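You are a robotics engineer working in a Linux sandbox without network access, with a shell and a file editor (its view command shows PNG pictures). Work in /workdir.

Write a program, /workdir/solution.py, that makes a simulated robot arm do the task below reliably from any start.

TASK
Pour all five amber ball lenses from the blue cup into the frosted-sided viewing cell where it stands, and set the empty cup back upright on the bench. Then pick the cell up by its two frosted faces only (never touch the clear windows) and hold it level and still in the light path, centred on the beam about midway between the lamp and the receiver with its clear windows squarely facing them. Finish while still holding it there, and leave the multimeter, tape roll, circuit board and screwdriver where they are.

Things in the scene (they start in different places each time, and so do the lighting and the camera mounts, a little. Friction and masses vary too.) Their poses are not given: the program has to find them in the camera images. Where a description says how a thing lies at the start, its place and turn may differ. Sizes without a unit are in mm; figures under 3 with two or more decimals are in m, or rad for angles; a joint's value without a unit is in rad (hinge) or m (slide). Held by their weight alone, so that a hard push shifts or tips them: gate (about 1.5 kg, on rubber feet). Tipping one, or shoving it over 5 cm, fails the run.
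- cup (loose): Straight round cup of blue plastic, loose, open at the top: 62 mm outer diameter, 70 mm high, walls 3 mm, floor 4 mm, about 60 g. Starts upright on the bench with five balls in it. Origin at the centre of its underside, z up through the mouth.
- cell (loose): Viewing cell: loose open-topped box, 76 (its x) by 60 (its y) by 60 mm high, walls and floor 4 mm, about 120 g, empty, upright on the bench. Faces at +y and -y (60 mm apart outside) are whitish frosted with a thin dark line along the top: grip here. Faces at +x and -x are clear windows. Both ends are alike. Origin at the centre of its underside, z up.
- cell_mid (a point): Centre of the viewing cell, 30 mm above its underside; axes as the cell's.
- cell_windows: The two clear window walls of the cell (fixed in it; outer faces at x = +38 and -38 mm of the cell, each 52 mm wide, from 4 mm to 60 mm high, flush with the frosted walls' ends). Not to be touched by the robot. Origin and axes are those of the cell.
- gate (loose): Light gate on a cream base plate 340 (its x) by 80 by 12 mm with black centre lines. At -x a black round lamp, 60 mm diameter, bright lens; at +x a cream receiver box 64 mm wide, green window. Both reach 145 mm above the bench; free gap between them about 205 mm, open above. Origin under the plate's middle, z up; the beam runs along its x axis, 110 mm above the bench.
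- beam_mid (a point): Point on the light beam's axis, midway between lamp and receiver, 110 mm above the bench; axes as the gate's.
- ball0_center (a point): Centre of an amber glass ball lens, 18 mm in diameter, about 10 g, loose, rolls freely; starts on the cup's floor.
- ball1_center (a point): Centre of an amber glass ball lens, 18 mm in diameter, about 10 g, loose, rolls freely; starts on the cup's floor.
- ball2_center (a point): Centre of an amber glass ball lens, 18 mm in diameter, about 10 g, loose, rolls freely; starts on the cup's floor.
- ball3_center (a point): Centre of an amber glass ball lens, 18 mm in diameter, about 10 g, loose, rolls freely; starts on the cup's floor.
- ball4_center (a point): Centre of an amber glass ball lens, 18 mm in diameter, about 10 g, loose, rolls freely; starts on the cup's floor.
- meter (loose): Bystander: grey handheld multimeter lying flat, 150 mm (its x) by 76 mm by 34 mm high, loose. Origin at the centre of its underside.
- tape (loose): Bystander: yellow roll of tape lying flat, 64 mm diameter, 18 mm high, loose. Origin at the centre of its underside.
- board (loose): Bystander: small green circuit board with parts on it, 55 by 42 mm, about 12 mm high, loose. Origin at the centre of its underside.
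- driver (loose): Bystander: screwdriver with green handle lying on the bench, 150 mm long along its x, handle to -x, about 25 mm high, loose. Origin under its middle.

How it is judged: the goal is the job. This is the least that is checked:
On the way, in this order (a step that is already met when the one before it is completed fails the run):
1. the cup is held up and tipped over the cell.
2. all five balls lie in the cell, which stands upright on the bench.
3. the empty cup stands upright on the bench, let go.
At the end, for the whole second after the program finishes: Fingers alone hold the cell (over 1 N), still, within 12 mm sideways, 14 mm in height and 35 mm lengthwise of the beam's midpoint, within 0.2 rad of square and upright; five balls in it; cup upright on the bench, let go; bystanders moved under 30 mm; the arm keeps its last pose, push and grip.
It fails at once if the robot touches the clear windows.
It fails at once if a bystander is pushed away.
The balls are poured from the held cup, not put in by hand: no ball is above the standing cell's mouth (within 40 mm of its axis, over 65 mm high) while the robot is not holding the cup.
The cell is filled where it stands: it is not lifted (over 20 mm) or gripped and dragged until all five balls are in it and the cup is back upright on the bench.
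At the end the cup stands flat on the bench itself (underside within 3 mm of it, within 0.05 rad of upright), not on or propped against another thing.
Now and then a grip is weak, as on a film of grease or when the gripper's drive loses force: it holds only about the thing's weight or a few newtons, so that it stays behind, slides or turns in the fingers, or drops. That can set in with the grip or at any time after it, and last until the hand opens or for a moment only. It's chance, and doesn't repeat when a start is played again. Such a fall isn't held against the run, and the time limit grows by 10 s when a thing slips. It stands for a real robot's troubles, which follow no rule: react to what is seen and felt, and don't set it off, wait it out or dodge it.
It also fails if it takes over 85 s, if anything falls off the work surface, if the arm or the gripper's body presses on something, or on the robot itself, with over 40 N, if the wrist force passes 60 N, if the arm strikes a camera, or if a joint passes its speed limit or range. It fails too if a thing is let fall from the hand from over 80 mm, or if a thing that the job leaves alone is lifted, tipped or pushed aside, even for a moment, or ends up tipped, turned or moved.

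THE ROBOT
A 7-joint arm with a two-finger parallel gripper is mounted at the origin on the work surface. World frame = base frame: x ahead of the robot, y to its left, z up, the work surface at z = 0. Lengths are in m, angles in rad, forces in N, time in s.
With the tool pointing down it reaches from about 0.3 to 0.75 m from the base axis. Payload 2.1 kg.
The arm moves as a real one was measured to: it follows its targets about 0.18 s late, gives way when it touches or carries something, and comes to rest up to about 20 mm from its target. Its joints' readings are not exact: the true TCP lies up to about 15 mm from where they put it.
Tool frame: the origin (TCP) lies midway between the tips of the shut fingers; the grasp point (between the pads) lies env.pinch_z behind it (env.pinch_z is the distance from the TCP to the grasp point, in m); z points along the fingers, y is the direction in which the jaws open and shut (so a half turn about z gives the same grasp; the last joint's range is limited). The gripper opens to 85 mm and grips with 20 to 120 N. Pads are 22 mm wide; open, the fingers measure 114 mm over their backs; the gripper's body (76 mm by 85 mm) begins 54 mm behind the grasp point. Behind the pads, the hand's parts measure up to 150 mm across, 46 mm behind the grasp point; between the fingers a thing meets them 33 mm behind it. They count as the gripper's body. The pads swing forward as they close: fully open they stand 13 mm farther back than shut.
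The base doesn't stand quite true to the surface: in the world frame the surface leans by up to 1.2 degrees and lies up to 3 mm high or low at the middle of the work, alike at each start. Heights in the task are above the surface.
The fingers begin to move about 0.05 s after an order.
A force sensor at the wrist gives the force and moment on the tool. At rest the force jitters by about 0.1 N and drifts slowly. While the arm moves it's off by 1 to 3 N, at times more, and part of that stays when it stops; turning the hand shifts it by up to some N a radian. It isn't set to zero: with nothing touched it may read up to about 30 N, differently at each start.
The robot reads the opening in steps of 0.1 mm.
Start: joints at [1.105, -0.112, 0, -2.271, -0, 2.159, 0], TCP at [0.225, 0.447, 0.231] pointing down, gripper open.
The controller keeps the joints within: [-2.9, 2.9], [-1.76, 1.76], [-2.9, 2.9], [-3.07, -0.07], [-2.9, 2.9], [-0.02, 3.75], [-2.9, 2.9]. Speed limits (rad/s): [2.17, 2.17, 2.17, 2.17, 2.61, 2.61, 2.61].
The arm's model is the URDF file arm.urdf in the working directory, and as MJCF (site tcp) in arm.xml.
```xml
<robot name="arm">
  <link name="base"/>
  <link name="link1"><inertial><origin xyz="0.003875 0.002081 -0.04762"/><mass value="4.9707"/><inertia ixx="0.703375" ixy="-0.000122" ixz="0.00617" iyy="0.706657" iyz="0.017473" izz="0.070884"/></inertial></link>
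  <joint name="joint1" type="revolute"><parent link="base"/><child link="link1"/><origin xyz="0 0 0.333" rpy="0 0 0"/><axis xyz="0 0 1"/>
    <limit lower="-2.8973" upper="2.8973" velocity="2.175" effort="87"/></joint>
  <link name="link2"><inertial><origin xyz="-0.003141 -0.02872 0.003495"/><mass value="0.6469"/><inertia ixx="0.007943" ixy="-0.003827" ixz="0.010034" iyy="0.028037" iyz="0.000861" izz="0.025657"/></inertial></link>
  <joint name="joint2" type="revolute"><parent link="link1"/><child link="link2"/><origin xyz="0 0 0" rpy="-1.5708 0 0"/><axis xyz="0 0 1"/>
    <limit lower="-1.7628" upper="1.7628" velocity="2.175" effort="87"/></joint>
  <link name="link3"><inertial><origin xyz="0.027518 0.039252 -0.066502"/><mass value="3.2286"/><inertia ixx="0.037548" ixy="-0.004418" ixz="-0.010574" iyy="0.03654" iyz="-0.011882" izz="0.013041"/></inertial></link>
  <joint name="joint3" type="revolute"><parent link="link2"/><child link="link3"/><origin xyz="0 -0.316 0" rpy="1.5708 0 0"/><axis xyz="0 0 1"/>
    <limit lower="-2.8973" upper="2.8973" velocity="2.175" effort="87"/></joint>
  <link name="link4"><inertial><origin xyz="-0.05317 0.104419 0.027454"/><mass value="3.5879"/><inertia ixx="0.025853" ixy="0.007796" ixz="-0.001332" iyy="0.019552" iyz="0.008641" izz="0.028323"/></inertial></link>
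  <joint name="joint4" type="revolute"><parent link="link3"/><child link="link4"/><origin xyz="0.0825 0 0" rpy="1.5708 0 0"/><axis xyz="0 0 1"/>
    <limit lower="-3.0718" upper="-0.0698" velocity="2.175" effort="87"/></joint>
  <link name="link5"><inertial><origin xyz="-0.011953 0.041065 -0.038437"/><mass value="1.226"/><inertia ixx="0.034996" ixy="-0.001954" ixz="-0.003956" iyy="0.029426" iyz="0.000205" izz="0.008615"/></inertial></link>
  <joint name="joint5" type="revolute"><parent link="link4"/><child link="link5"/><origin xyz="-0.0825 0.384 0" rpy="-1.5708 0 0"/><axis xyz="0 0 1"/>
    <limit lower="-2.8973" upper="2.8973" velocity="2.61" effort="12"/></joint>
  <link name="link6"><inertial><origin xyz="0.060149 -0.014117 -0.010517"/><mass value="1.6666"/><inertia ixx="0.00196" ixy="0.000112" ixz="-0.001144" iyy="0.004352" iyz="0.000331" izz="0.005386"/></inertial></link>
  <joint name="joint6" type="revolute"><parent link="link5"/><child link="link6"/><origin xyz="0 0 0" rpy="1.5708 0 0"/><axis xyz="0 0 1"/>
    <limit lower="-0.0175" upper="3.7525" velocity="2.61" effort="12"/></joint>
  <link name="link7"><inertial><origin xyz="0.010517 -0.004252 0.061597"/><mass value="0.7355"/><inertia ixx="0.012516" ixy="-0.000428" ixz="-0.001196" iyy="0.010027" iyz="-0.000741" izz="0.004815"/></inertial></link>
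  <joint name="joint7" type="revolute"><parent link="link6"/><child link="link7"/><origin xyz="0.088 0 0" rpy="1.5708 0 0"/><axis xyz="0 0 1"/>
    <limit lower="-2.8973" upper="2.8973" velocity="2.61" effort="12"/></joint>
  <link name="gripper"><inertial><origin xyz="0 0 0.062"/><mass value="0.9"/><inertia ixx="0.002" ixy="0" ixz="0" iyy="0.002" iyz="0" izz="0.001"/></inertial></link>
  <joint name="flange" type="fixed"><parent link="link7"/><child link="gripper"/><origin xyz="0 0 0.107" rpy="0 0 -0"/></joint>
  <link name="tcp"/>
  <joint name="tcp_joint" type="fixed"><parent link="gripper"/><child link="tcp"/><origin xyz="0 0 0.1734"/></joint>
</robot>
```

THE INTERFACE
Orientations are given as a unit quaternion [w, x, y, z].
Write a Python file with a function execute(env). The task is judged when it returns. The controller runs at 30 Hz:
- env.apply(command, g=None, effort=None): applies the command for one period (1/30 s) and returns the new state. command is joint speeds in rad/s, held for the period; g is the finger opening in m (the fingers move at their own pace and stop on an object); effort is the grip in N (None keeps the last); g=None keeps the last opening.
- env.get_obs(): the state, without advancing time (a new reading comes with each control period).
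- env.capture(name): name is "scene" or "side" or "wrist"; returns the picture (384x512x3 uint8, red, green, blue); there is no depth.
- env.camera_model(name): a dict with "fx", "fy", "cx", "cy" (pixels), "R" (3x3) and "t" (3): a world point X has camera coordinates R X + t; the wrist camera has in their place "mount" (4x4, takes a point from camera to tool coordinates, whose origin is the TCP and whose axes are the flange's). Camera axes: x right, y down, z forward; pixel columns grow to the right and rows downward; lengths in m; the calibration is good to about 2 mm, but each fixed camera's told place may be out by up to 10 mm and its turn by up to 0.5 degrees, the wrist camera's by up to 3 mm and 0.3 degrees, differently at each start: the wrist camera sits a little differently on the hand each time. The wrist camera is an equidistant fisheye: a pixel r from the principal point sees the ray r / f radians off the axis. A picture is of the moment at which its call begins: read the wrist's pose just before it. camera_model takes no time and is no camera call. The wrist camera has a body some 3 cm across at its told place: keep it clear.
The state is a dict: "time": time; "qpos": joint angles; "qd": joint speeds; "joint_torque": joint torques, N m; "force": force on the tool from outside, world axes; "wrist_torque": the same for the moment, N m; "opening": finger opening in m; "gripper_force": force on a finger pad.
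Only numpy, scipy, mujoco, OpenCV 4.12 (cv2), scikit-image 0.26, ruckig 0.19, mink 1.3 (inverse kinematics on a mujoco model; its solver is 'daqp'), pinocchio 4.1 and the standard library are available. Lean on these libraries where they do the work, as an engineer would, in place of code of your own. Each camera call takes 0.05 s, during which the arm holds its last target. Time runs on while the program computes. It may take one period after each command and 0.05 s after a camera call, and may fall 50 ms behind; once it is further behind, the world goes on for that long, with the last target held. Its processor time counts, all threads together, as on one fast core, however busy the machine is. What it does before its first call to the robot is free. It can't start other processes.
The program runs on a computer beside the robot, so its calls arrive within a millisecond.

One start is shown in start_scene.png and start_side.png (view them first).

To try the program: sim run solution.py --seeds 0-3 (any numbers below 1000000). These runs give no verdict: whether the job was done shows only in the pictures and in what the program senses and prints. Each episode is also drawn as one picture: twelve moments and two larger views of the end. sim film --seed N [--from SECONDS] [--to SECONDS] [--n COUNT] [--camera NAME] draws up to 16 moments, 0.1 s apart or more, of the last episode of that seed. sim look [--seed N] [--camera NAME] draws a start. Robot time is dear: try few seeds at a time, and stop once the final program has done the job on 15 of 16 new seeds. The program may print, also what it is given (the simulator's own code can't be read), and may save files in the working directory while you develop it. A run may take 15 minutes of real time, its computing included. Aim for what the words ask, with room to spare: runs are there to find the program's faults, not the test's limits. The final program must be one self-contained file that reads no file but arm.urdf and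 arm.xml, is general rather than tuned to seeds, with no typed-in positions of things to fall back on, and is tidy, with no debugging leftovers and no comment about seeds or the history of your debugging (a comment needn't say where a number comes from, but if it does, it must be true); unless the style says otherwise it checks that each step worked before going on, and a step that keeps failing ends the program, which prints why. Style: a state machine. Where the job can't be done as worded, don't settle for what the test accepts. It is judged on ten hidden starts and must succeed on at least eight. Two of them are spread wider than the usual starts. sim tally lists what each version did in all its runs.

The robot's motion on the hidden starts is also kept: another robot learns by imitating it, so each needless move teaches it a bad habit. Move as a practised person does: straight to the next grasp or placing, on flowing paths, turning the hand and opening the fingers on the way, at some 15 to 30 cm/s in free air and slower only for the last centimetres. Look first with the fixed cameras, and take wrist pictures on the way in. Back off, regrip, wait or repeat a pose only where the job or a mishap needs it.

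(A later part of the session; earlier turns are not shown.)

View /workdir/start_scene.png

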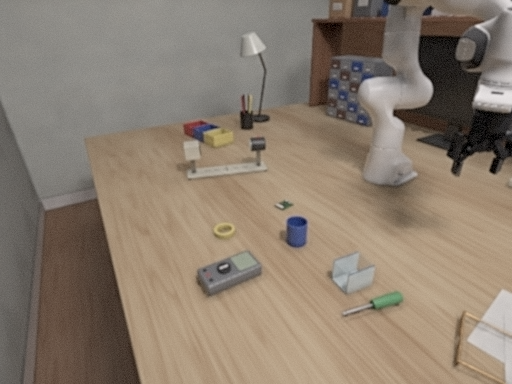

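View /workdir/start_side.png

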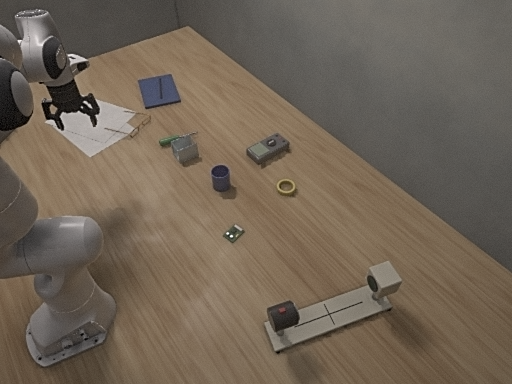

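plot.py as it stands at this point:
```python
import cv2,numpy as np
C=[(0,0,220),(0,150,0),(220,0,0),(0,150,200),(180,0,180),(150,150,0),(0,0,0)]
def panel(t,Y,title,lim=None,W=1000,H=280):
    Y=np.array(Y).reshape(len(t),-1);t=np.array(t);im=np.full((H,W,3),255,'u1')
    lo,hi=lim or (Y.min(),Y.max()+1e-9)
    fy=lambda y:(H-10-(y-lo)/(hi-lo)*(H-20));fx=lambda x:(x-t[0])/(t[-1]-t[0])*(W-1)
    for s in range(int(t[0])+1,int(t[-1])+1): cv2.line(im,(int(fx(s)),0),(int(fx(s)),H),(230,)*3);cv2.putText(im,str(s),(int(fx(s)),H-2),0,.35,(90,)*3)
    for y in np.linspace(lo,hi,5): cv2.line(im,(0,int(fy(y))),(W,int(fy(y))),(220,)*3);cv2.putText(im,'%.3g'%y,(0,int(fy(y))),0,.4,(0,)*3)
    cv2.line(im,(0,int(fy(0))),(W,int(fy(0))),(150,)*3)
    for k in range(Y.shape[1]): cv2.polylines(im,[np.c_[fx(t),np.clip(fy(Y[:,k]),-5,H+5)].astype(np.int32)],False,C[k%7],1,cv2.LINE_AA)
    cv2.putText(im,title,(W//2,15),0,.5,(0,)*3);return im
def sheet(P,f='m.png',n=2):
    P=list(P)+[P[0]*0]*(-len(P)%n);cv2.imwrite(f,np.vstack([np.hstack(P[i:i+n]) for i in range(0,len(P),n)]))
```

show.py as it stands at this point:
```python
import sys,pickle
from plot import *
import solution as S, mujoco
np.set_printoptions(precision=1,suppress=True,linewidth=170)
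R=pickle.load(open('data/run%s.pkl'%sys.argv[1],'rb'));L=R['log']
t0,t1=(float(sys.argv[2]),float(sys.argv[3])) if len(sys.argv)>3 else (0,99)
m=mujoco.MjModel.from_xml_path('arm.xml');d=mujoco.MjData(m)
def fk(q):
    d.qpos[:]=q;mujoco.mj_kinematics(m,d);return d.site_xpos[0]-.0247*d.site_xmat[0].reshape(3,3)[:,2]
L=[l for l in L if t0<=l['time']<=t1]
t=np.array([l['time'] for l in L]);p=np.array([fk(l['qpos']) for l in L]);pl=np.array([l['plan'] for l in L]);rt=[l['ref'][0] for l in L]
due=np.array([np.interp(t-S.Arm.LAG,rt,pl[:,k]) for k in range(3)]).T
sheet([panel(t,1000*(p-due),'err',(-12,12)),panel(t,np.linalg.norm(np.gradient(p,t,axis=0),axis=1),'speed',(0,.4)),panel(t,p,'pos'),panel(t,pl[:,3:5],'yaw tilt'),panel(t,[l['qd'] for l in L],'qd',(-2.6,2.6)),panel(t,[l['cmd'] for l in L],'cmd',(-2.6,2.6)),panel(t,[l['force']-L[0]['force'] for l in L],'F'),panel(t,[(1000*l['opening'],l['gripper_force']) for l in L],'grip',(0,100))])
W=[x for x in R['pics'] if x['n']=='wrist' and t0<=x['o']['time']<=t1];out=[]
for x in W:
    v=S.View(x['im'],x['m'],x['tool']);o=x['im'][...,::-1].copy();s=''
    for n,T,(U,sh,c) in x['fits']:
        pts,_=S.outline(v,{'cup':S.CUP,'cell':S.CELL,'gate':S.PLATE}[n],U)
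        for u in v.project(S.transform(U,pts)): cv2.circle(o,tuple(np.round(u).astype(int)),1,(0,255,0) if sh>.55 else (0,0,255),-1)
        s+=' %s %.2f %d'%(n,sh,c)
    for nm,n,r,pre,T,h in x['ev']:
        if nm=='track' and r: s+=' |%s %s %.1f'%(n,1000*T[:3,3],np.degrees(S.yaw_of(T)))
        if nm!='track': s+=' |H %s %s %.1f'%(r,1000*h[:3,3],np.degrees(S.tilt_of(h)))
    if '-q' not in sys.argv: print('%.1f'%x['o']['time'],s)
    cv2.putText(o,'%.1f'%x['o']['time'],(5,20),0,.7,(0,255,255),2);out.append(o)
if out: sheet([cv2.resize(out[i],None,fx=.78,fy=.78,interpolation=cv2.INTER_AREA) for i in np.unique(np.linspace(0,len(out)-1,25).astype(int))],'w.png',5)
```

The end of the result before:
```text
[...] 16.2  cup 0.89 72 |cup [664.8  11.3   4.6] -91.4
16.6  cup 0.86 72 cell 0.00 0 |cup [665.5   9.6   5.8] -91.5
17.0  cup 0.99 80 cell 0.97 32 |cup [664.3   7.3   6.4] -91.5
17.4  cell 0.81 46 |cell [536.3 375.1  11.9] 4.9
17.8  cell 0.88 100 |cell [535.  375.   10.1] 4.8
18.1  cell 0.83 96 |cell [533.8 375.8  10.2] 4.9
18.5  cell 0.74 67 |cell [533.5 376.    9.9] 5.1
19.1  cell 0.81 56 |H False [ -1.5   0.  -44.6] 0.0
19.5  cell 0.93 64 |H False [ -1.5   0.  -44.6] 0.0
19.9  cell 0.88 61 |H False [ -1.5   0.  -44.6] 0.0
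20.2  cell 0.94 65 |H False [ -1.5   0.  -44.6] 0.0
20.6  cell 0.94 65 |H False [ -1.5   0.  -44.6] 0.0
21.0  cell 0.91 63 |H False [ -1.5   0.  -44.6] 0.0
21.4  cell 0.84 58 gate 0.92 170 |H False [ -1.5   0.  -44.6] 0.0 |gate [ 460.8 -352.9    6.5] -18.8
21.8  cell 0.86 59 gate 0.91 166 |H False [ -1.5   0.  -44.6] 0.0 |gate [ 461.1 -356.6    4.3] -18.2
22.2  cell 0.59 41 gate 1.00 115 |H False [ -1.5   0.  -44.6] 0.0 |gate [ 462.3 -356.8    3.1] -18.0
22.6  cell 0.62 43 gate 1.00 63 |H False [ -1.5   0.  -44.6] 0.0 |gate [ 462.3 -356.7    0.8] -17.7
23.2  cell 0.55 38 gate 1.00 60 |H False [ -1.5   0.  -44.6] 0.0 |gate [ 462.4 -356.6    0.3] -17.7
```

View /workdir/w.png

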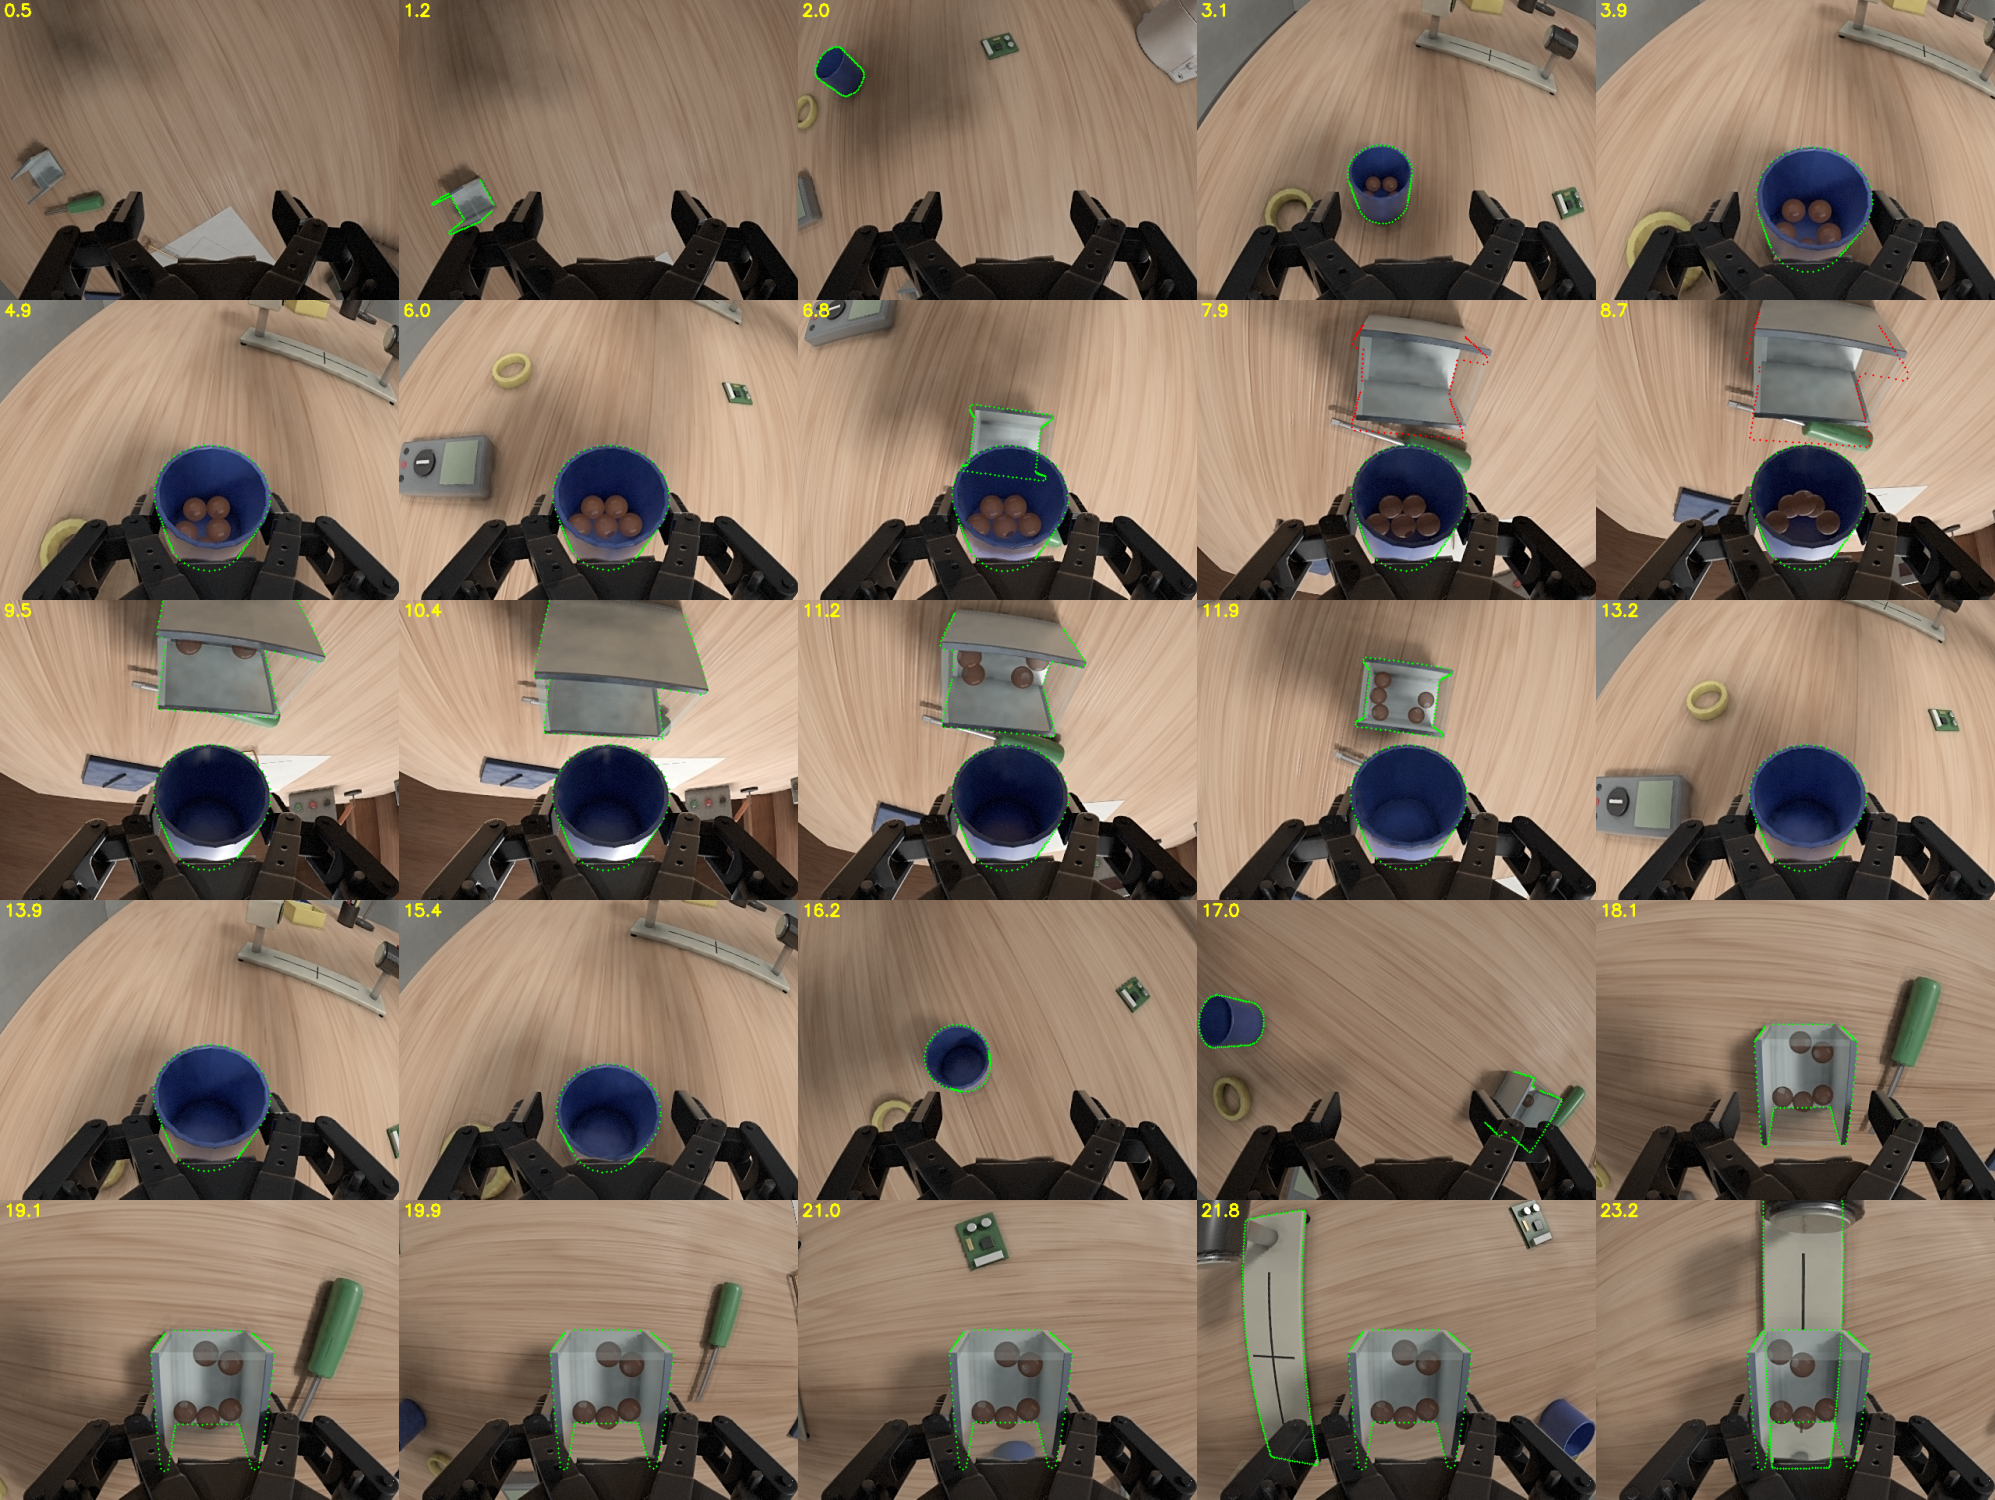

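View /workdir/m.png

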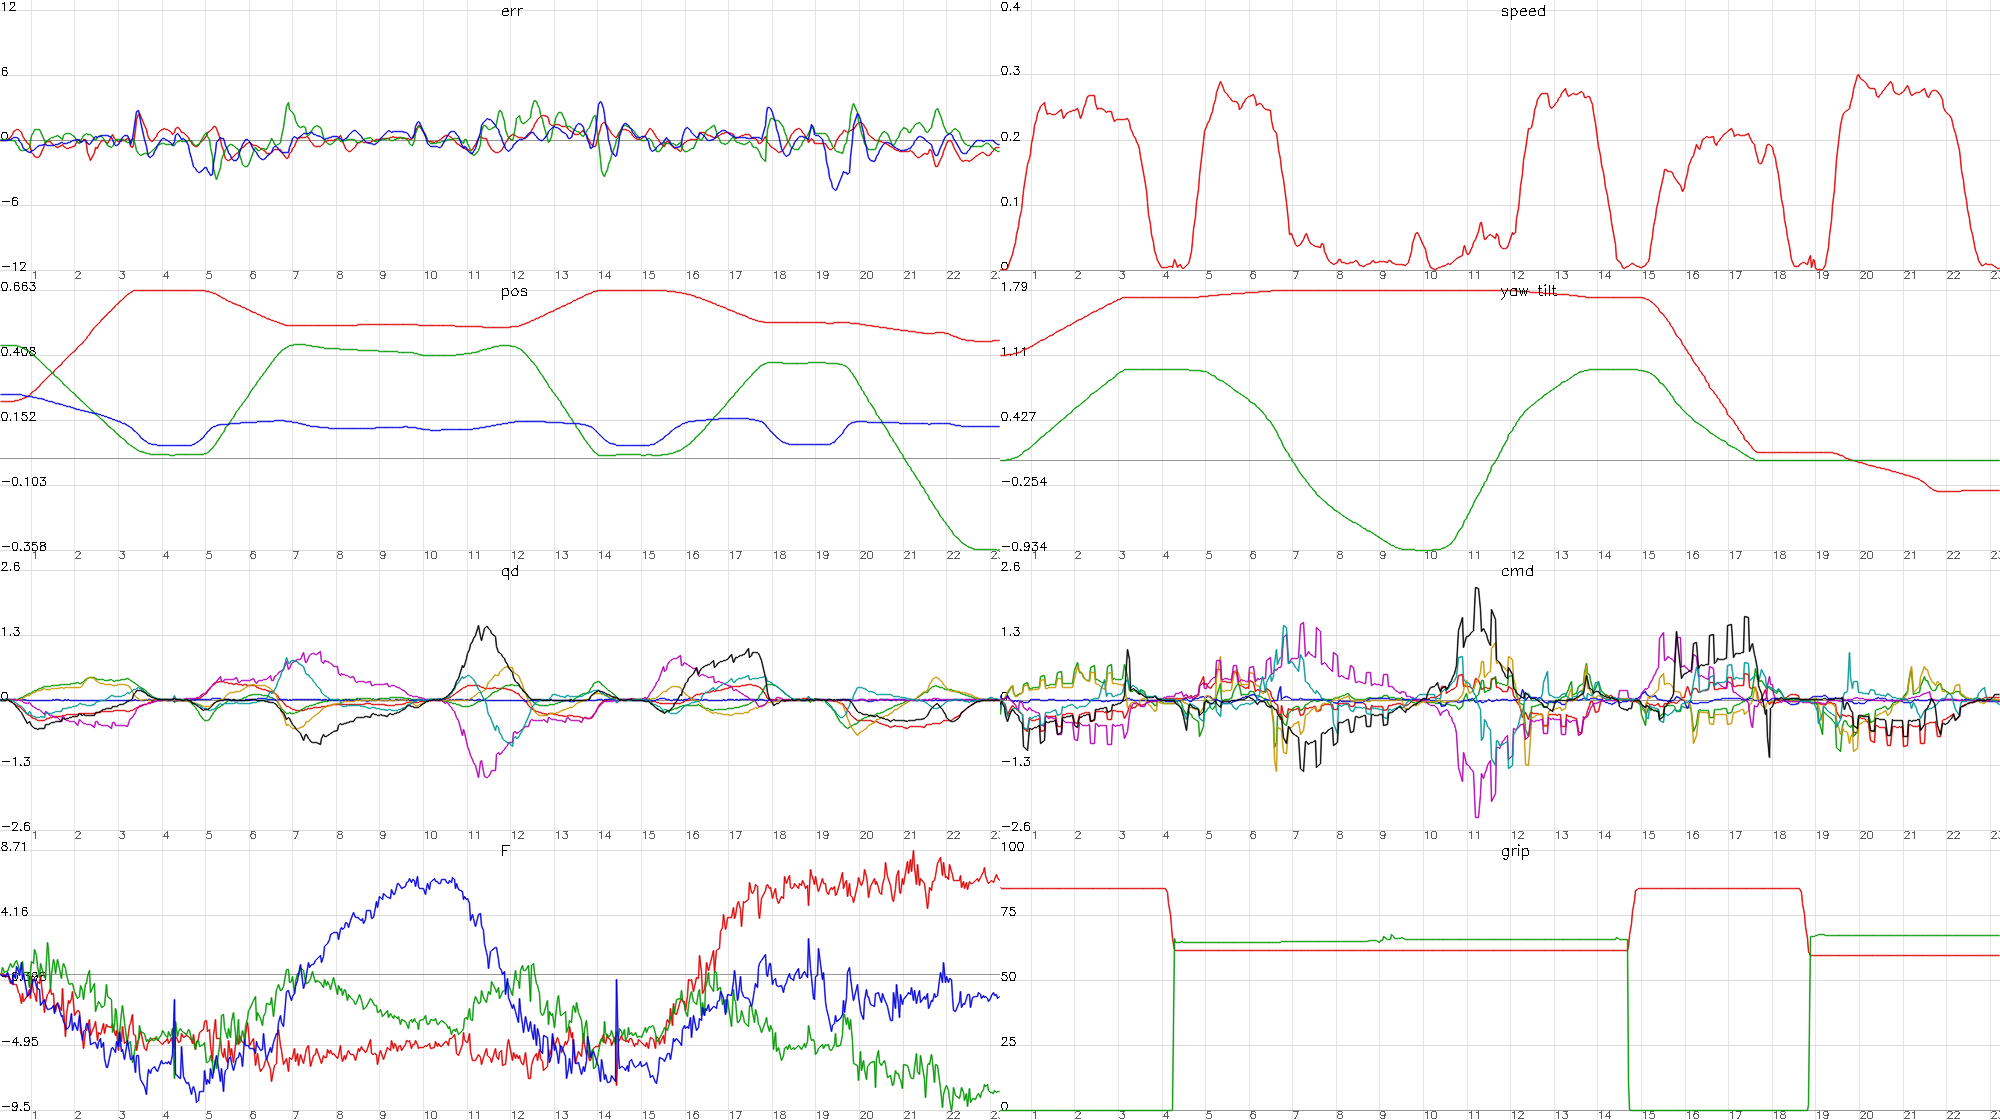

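```bash
cd /workdir; cat > fin.py <<'E'
import sys,pickle
from plot import *
o=[]
for s in sys.argv[1:]:
    R=pickle.load(open('data/run%s.pkl'%s,'rb'))
    a=R['fin']['wrist'][0][:,80:440,::-1].copy();b=cv2.resize(R['fin']['side'][0][90:384,130:430,::-1],(320,384));cv2.putText(a,s,(5,25),0,.9,(0,255,255),2);o.append(np.hstack([a,b]))
sheet(o,'f.png',3 if len(o)>4 else 2)
E
python fin.py 0 1 2 3; for s in 1 2 3; do python show.py $s 0 99 | grep 'cell' | sed 's/|H False[^|]*//' | cut -c1-120; echo; done
python - <<'E'
import pickle
from plot import *
o=[]
for s,ts in ((0,(6.8,7.2,7.9,9.5)),(1,(6,6.8,7.5,8.3)),(2,(6,6.8,7.5,8.3)),(3,(5.6,6.4,7.2,8))):
    W=pickle.load(open('data/run%s.pkl'%s,'rb'))['pics']
    for t in ts:
        x=min(W,key=lambda x:abs(x['o']['time']-t));o.append(cv2.resize(x['im'][:230,140:420,::-1],None,fx=1.8,fy=1.8,interpolation=cv2.INTER_CUBIC))
sheet(o,'m.png',4)
E
```

View /workdir/f.png

View /workdir/m.png

```text
0.4  cell 0.75 83 |cell [472.6 323.7  10.4] -11.1
0.8  cell 0.79 87 |cell [472.9 323.7  10.7] -11.2
1.2  cell 0.83 86 |cell [474.  324.7  11.3] -10.9
1.6  cell 0.67 37 |cell [476.1 325.4  10. ] -9.8
2.0  cup 0.95 80 cell 0.88 15 |cup [631.4  86.4   2.8] -84.7
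5.8  cup 0.00 0 cell 0.00 0 
6.1  cup 0.00 0 cell 0.66 38 |cell [474.5 329.    8.9] -10.7
6.5  cup 0.45 13 cell 0.70 83 |cell [472.5 327.8   8.5] -10.9
6.9  cup 0.41 11 cell 0.76 78 |cell [472.3 326.    8.5] -10.4
7.3  cup 0.32 9 cell 0.57 54 |cell [471.9 324.3   8.1] -10.6
7.7  cup 0.27 8 cell 0.66 59 |cell [471.3 323.1   7.7] -10.6
8.1  cup 0.40 12 cell 0.71 58 |cell [470.8 321.7   7.8] -10.8
8.4  cup 0.41 12 cell 0.73 57 |cell [470.3 320.3   7.3] -10.8
8.8  cup 0.21 6 cell 0.67 47 |cell [469.6 319.7   6.4] -10.2
9.2  cup 0.10 3 cell 0.69 44 |cell [469.3 319.1   6.3] -10.2
9.5  cup 0.10 3 cell 0.67 43 |cell [469.3 319.1   6.3] -10.2
9.7  cup 0.11 3 cell 0.66 42 |cell [469.4 319.1   6.3] -10.1
10.2  cup 0.21 6 cell 0.70 51 |cell [469.6 319.5   6.7] -10.5
10.5  cup 0.14 4 cell 0.67 62 |cell [471.  321.5   8.1] -10.8
10.9  cup 0.33 10 cell 0.77 77 |cell [471.9 324.6   8.7] -10.7
11.3  cup 0.37 11 cell 0.57 67 |cell [472.4 326.6   8.9] -10.7
11.7  cup 0.30 9 cell 0.67 38 |cell [473.6 327.9   7.7] -10.6
12.1  cup 0.19 5 cell 0.00 0 
15.7  cup 0.83 62 cell 0.00 0 |cup [633.2  85.    3.7] -84.6
16.1  cup 0.81 63 cell 0.86 37 |cup [633.4  82.    4.7] -84.7 |cell [476.9 321.3   2.3] -10.8
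16.5  cup 0.97 57 cell 0.90 55 |cup [632.8  79.5   5.6] -84.7 |cell [475.3 320.7   3.5] -10.3
16.9  cup 1.00 25 cell 0.79 72 |cell [472.9 319.6   5.9] -10.4
17.2  cup 0.00 0 cell 0.80 94 |cell [470.  319.6   8.7] -10.6
17.6  cell 0.78 79 |cell [469.1 319.9   8.6] -10.3
18.4  cell 0.73 49 
18.8  cell 0.80 55 
19.2  cell 0.77 53 
19.6  cell 0.75 52 
20.0  cell 0.72 50 gate 0.81 139 |gate [ 462.3 -197.3    2.1] 12.3
20.4  cell 0.66 46 gate 0.97 181 |gate [ 464.8 -199.1    1.7] 13.7
20.8  cell 0.62 42 gate 0.98 119 |gate [ 466.  -197.8    1. ] 14.0
21.1  cell 0.55 38 gate 1.00 65 |gate [ 465.8 -196.9   -0.9] 14.4
21.8  cell 0.39 27 gate 0.95 56 |gate [ 465.8 -196.8   -1.6] 14.3

1.2  cell 0.90 65 |cell [545.1 353.2  10.5] -27.9
1.7  cell 0.00 0
2.0  cup 0.83 70 cell 0.00 0 |cup [624.6  49.5   1.2] -83.5
5.8  cup 0.92 24 cell 0.00 0 
6.2  cup 0.84 21 cell 0.83 25 
6.6  cup 0.88 22 cell 0.79 78 |cell [542.7 357.1   7.2] -27.0
7.0  cup 0.80 20 cell 0.75 84 |cell [542.7 355.1   9.3] -27.3
7.4  cup 0.72 18 cell 0.90 77 |cell [542.8 354.2   8.5] -26.8
7.7  cup 0.69 18 cell 0.93 79 |cell [542.3 353.1   8.3] -26.6
8.1  cup 0.84 21 cell 0.76 63 |cell [542.1 351.8   8.6] -26.7
8.5  cup 0.84 21 cell 0.67 56 |cell [541.5 350.6   8.4] -26.8
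8.9  cup 0.89 24 cell 0.73 60 |cell [540.8 350.4   7.6] -26.6
9.3  cup 0.85 22 cell 0.76 64 |cell [540.3 350.1   7.2] -26.4
9.7  cup 0.85 22 cell 0.75 62 |cell [540.4 350.    7.1] -26.3
9.9  cup 0.85 22 cell 0.75 62 |cell [540.4 350.    7.1] -26.3
10.3  cup 0.89 24 cell 0.75 61 |cell [540.7 350.3   7.6] -26.3
10.7  cup 0.72 18 cell 0.84 73 |cell [542.2 351.3   8.8] -26.4
11.1  cup 0.88 22 cell 0.74 85 |cell [543.3 353.   10.6] -26.7
11.4  cup 0.88 22 cell 0.80 84 |cell [543.5 355.3   8.6] -26.6
11.8  cup 0.64 16 cell 0.88 42 |cell [544.4 356.    8.8] -26.1
12.2  cup 0.84 21 cell 0.00 0 
16.7  cup 0.77 65 cell 0.00 0 |cup [625.   49.5   1.9] -83.8
17.1  cup 0.86 72 cell 0.83 24 |cup [624.   46.6   2.1] -83.9
17.5  cup 0.90 76 cell 0.79 55 |cup [622.5  44.4   2.3] -83.8 |cell [550.4 350.3   5.7] -27.3
17.9  cup 0.90 37 cell 0.73 61 |cup [621.   43.7   3. ] -83.8 |cell [548.8 350.1   6.5] -26.9
18.3  cup 0.00 0 cell 0.85 100 |cell [545.7 349.6   7.6] -26.9
18.6  cell 0.88 88 |cell [544.8 349.6   8.2] -26.7
19.4  cell 0.84 56 
19.8  cell 0.82 55 
20.2  cell 0.82 56 
20.6  cell 0.71 48 
21.0  cell 0.61 41 
21.4  cell 0.63 42 gate 0.99 130 |gate [ 626.6 -340.     7.1] -17.0
21.8  cell 0.80 52 gate 0.99 186 |gate [ 628.9 -343.7    5.1] -16.4
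22.1  cell 0.76 51 gate 0.97 150 |gate [ 630.  -344.7    3. ] -15.8
22.5  cell 0.54 37 gate 0.97 76 |gate [ 630.3 -343.9    1.3] -15.5
22.9  cell 0.67 44 gate 1.00 58 |gate [ 630.5 -343.1   -0.4] -15.3
23.4  cell 0.67 45 gate 1.00 61 |gate [ 630.6 -342.9   -0.8] -15.3

1.7  cup 0.95 80 cell 0.90 81 |cup [503.6  37.8   2. ] -84.3 |cell [610.7 204.3  13.1] -9.4
2.0  cup 0.82 69 cell 0.75 58 |cup [504.5  39.3   1.2] -84.3 |cell [610.6 206.2  13.3] -9.5
2.4  cup 0.77 65 cell 0.00 0 |cup [504.7  40.8  -0. ] -84.4
5.2  cup 0.86 24 cell 0.00 0 
5.6  cup 0.50 13 cell 0.89 32 
6.0  cup 0.92 23 cell 0.76 90 |cell [608.  206.3   8.7] -10.0
6.4  cup 0.89 24 cell 0.69 81 |cell [606.8 204.4   9.3] -9.6
6.8  cup 0.89 24 cell 0.77 75 |cell [606.1 202.8   8.7] -9.2
7.2  cup 0.92 24 cell 0.84 79 |cell [605.2 201.1   8.5] -9.5
7.5  cup 0.92 24 cell 0.80 74 |cell [604.4 200.3   7.9] -9.9
7.9  cup 0.84 21 cell 0.77 67 |cell [603.9 199.5   7.3] -10.0
8.3  cup 0.93 25 cell 0.88 73 |cell [603.2 198.3   6.4] -10.0
8.7  cup 0.96 26 cell 0.80 60 |cell [602.7 197.7   5.9] -10.0
9.1  cup 0.96 26 cell 0.83 63 |cell [602.7 197.7   5.7] -9.9
9.4  cup 0.96 26 cell 0.78 59 |cell [602.7 197.6   5.8] -10.0
9.8  cup 0.93 26 cell 0.85 68 |cell [603.1 198.    6.3] -10.0
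10.2  cup 0.89 25 cell 0.84 78 |cell [604.9 199.6   8.3] -10.0
10.5  cup 0.89 24 cell 0.73 74 |cell [606.7 202.7   9.4] -10.0
10.9  cup 0.93 25 cell 0.66 76 |cell [607.9 204.9   8.5] -10.1
11.3  cup 0.41 11 cell 0.86 38 |cell [609.5 206.1   8.5] -10.0
11.7  cup 0.79 23 cell 0.00 0 
14.9  cup 0.82 69 cell 0.00 0 |cup [505.3  38.4   2.7] -84.1
15.3  cup 0.76 64 cell 0.84 58 |cup [503.9  38.    3.9] -84.2 |cell [610.  200.7   7.3] -9.6
15.7  cup 0.85 71 cell 0.91 101 |cup [501.9  38.7   4.3] -84.3 |cell [607.6 200.4   8.6] -9.8
16.1  cup 0.92 45 cell 0.85 101 |cup [500.9  38.9   3.6] -84.1 |cell [605.6 201.4   9.7] -9.8
16.5  cell 0.79 76 |cell [605.6 201.4   9.4] -9.8
17.1  cell 0.80 55 
17.5  cell 0.83 57 
17.8  cell 0.87 60 
18.2  cell 0.62 43 
18.6  cell 0.79 54 gate 0.91 163 |gate [ 482.8 -295.1   10.9] 0.4
19.0  cell 0.86 59 gate 0.86 160 |gate [ 485.3 -303.     5.5] 0.6
19.4  cell 0.48 33 gate 1.00 122 |gate [ 486.3 -303.8    4.5] 1.3
19.8  cell 0.74 50 gate 1.00 65 |gate [ 486.3 -303.8    3.1] 1.7
20.4  cell 0.81 56 gate 1.00 59 |gate [ 486.3 -303.6    1.6] 1.6
```

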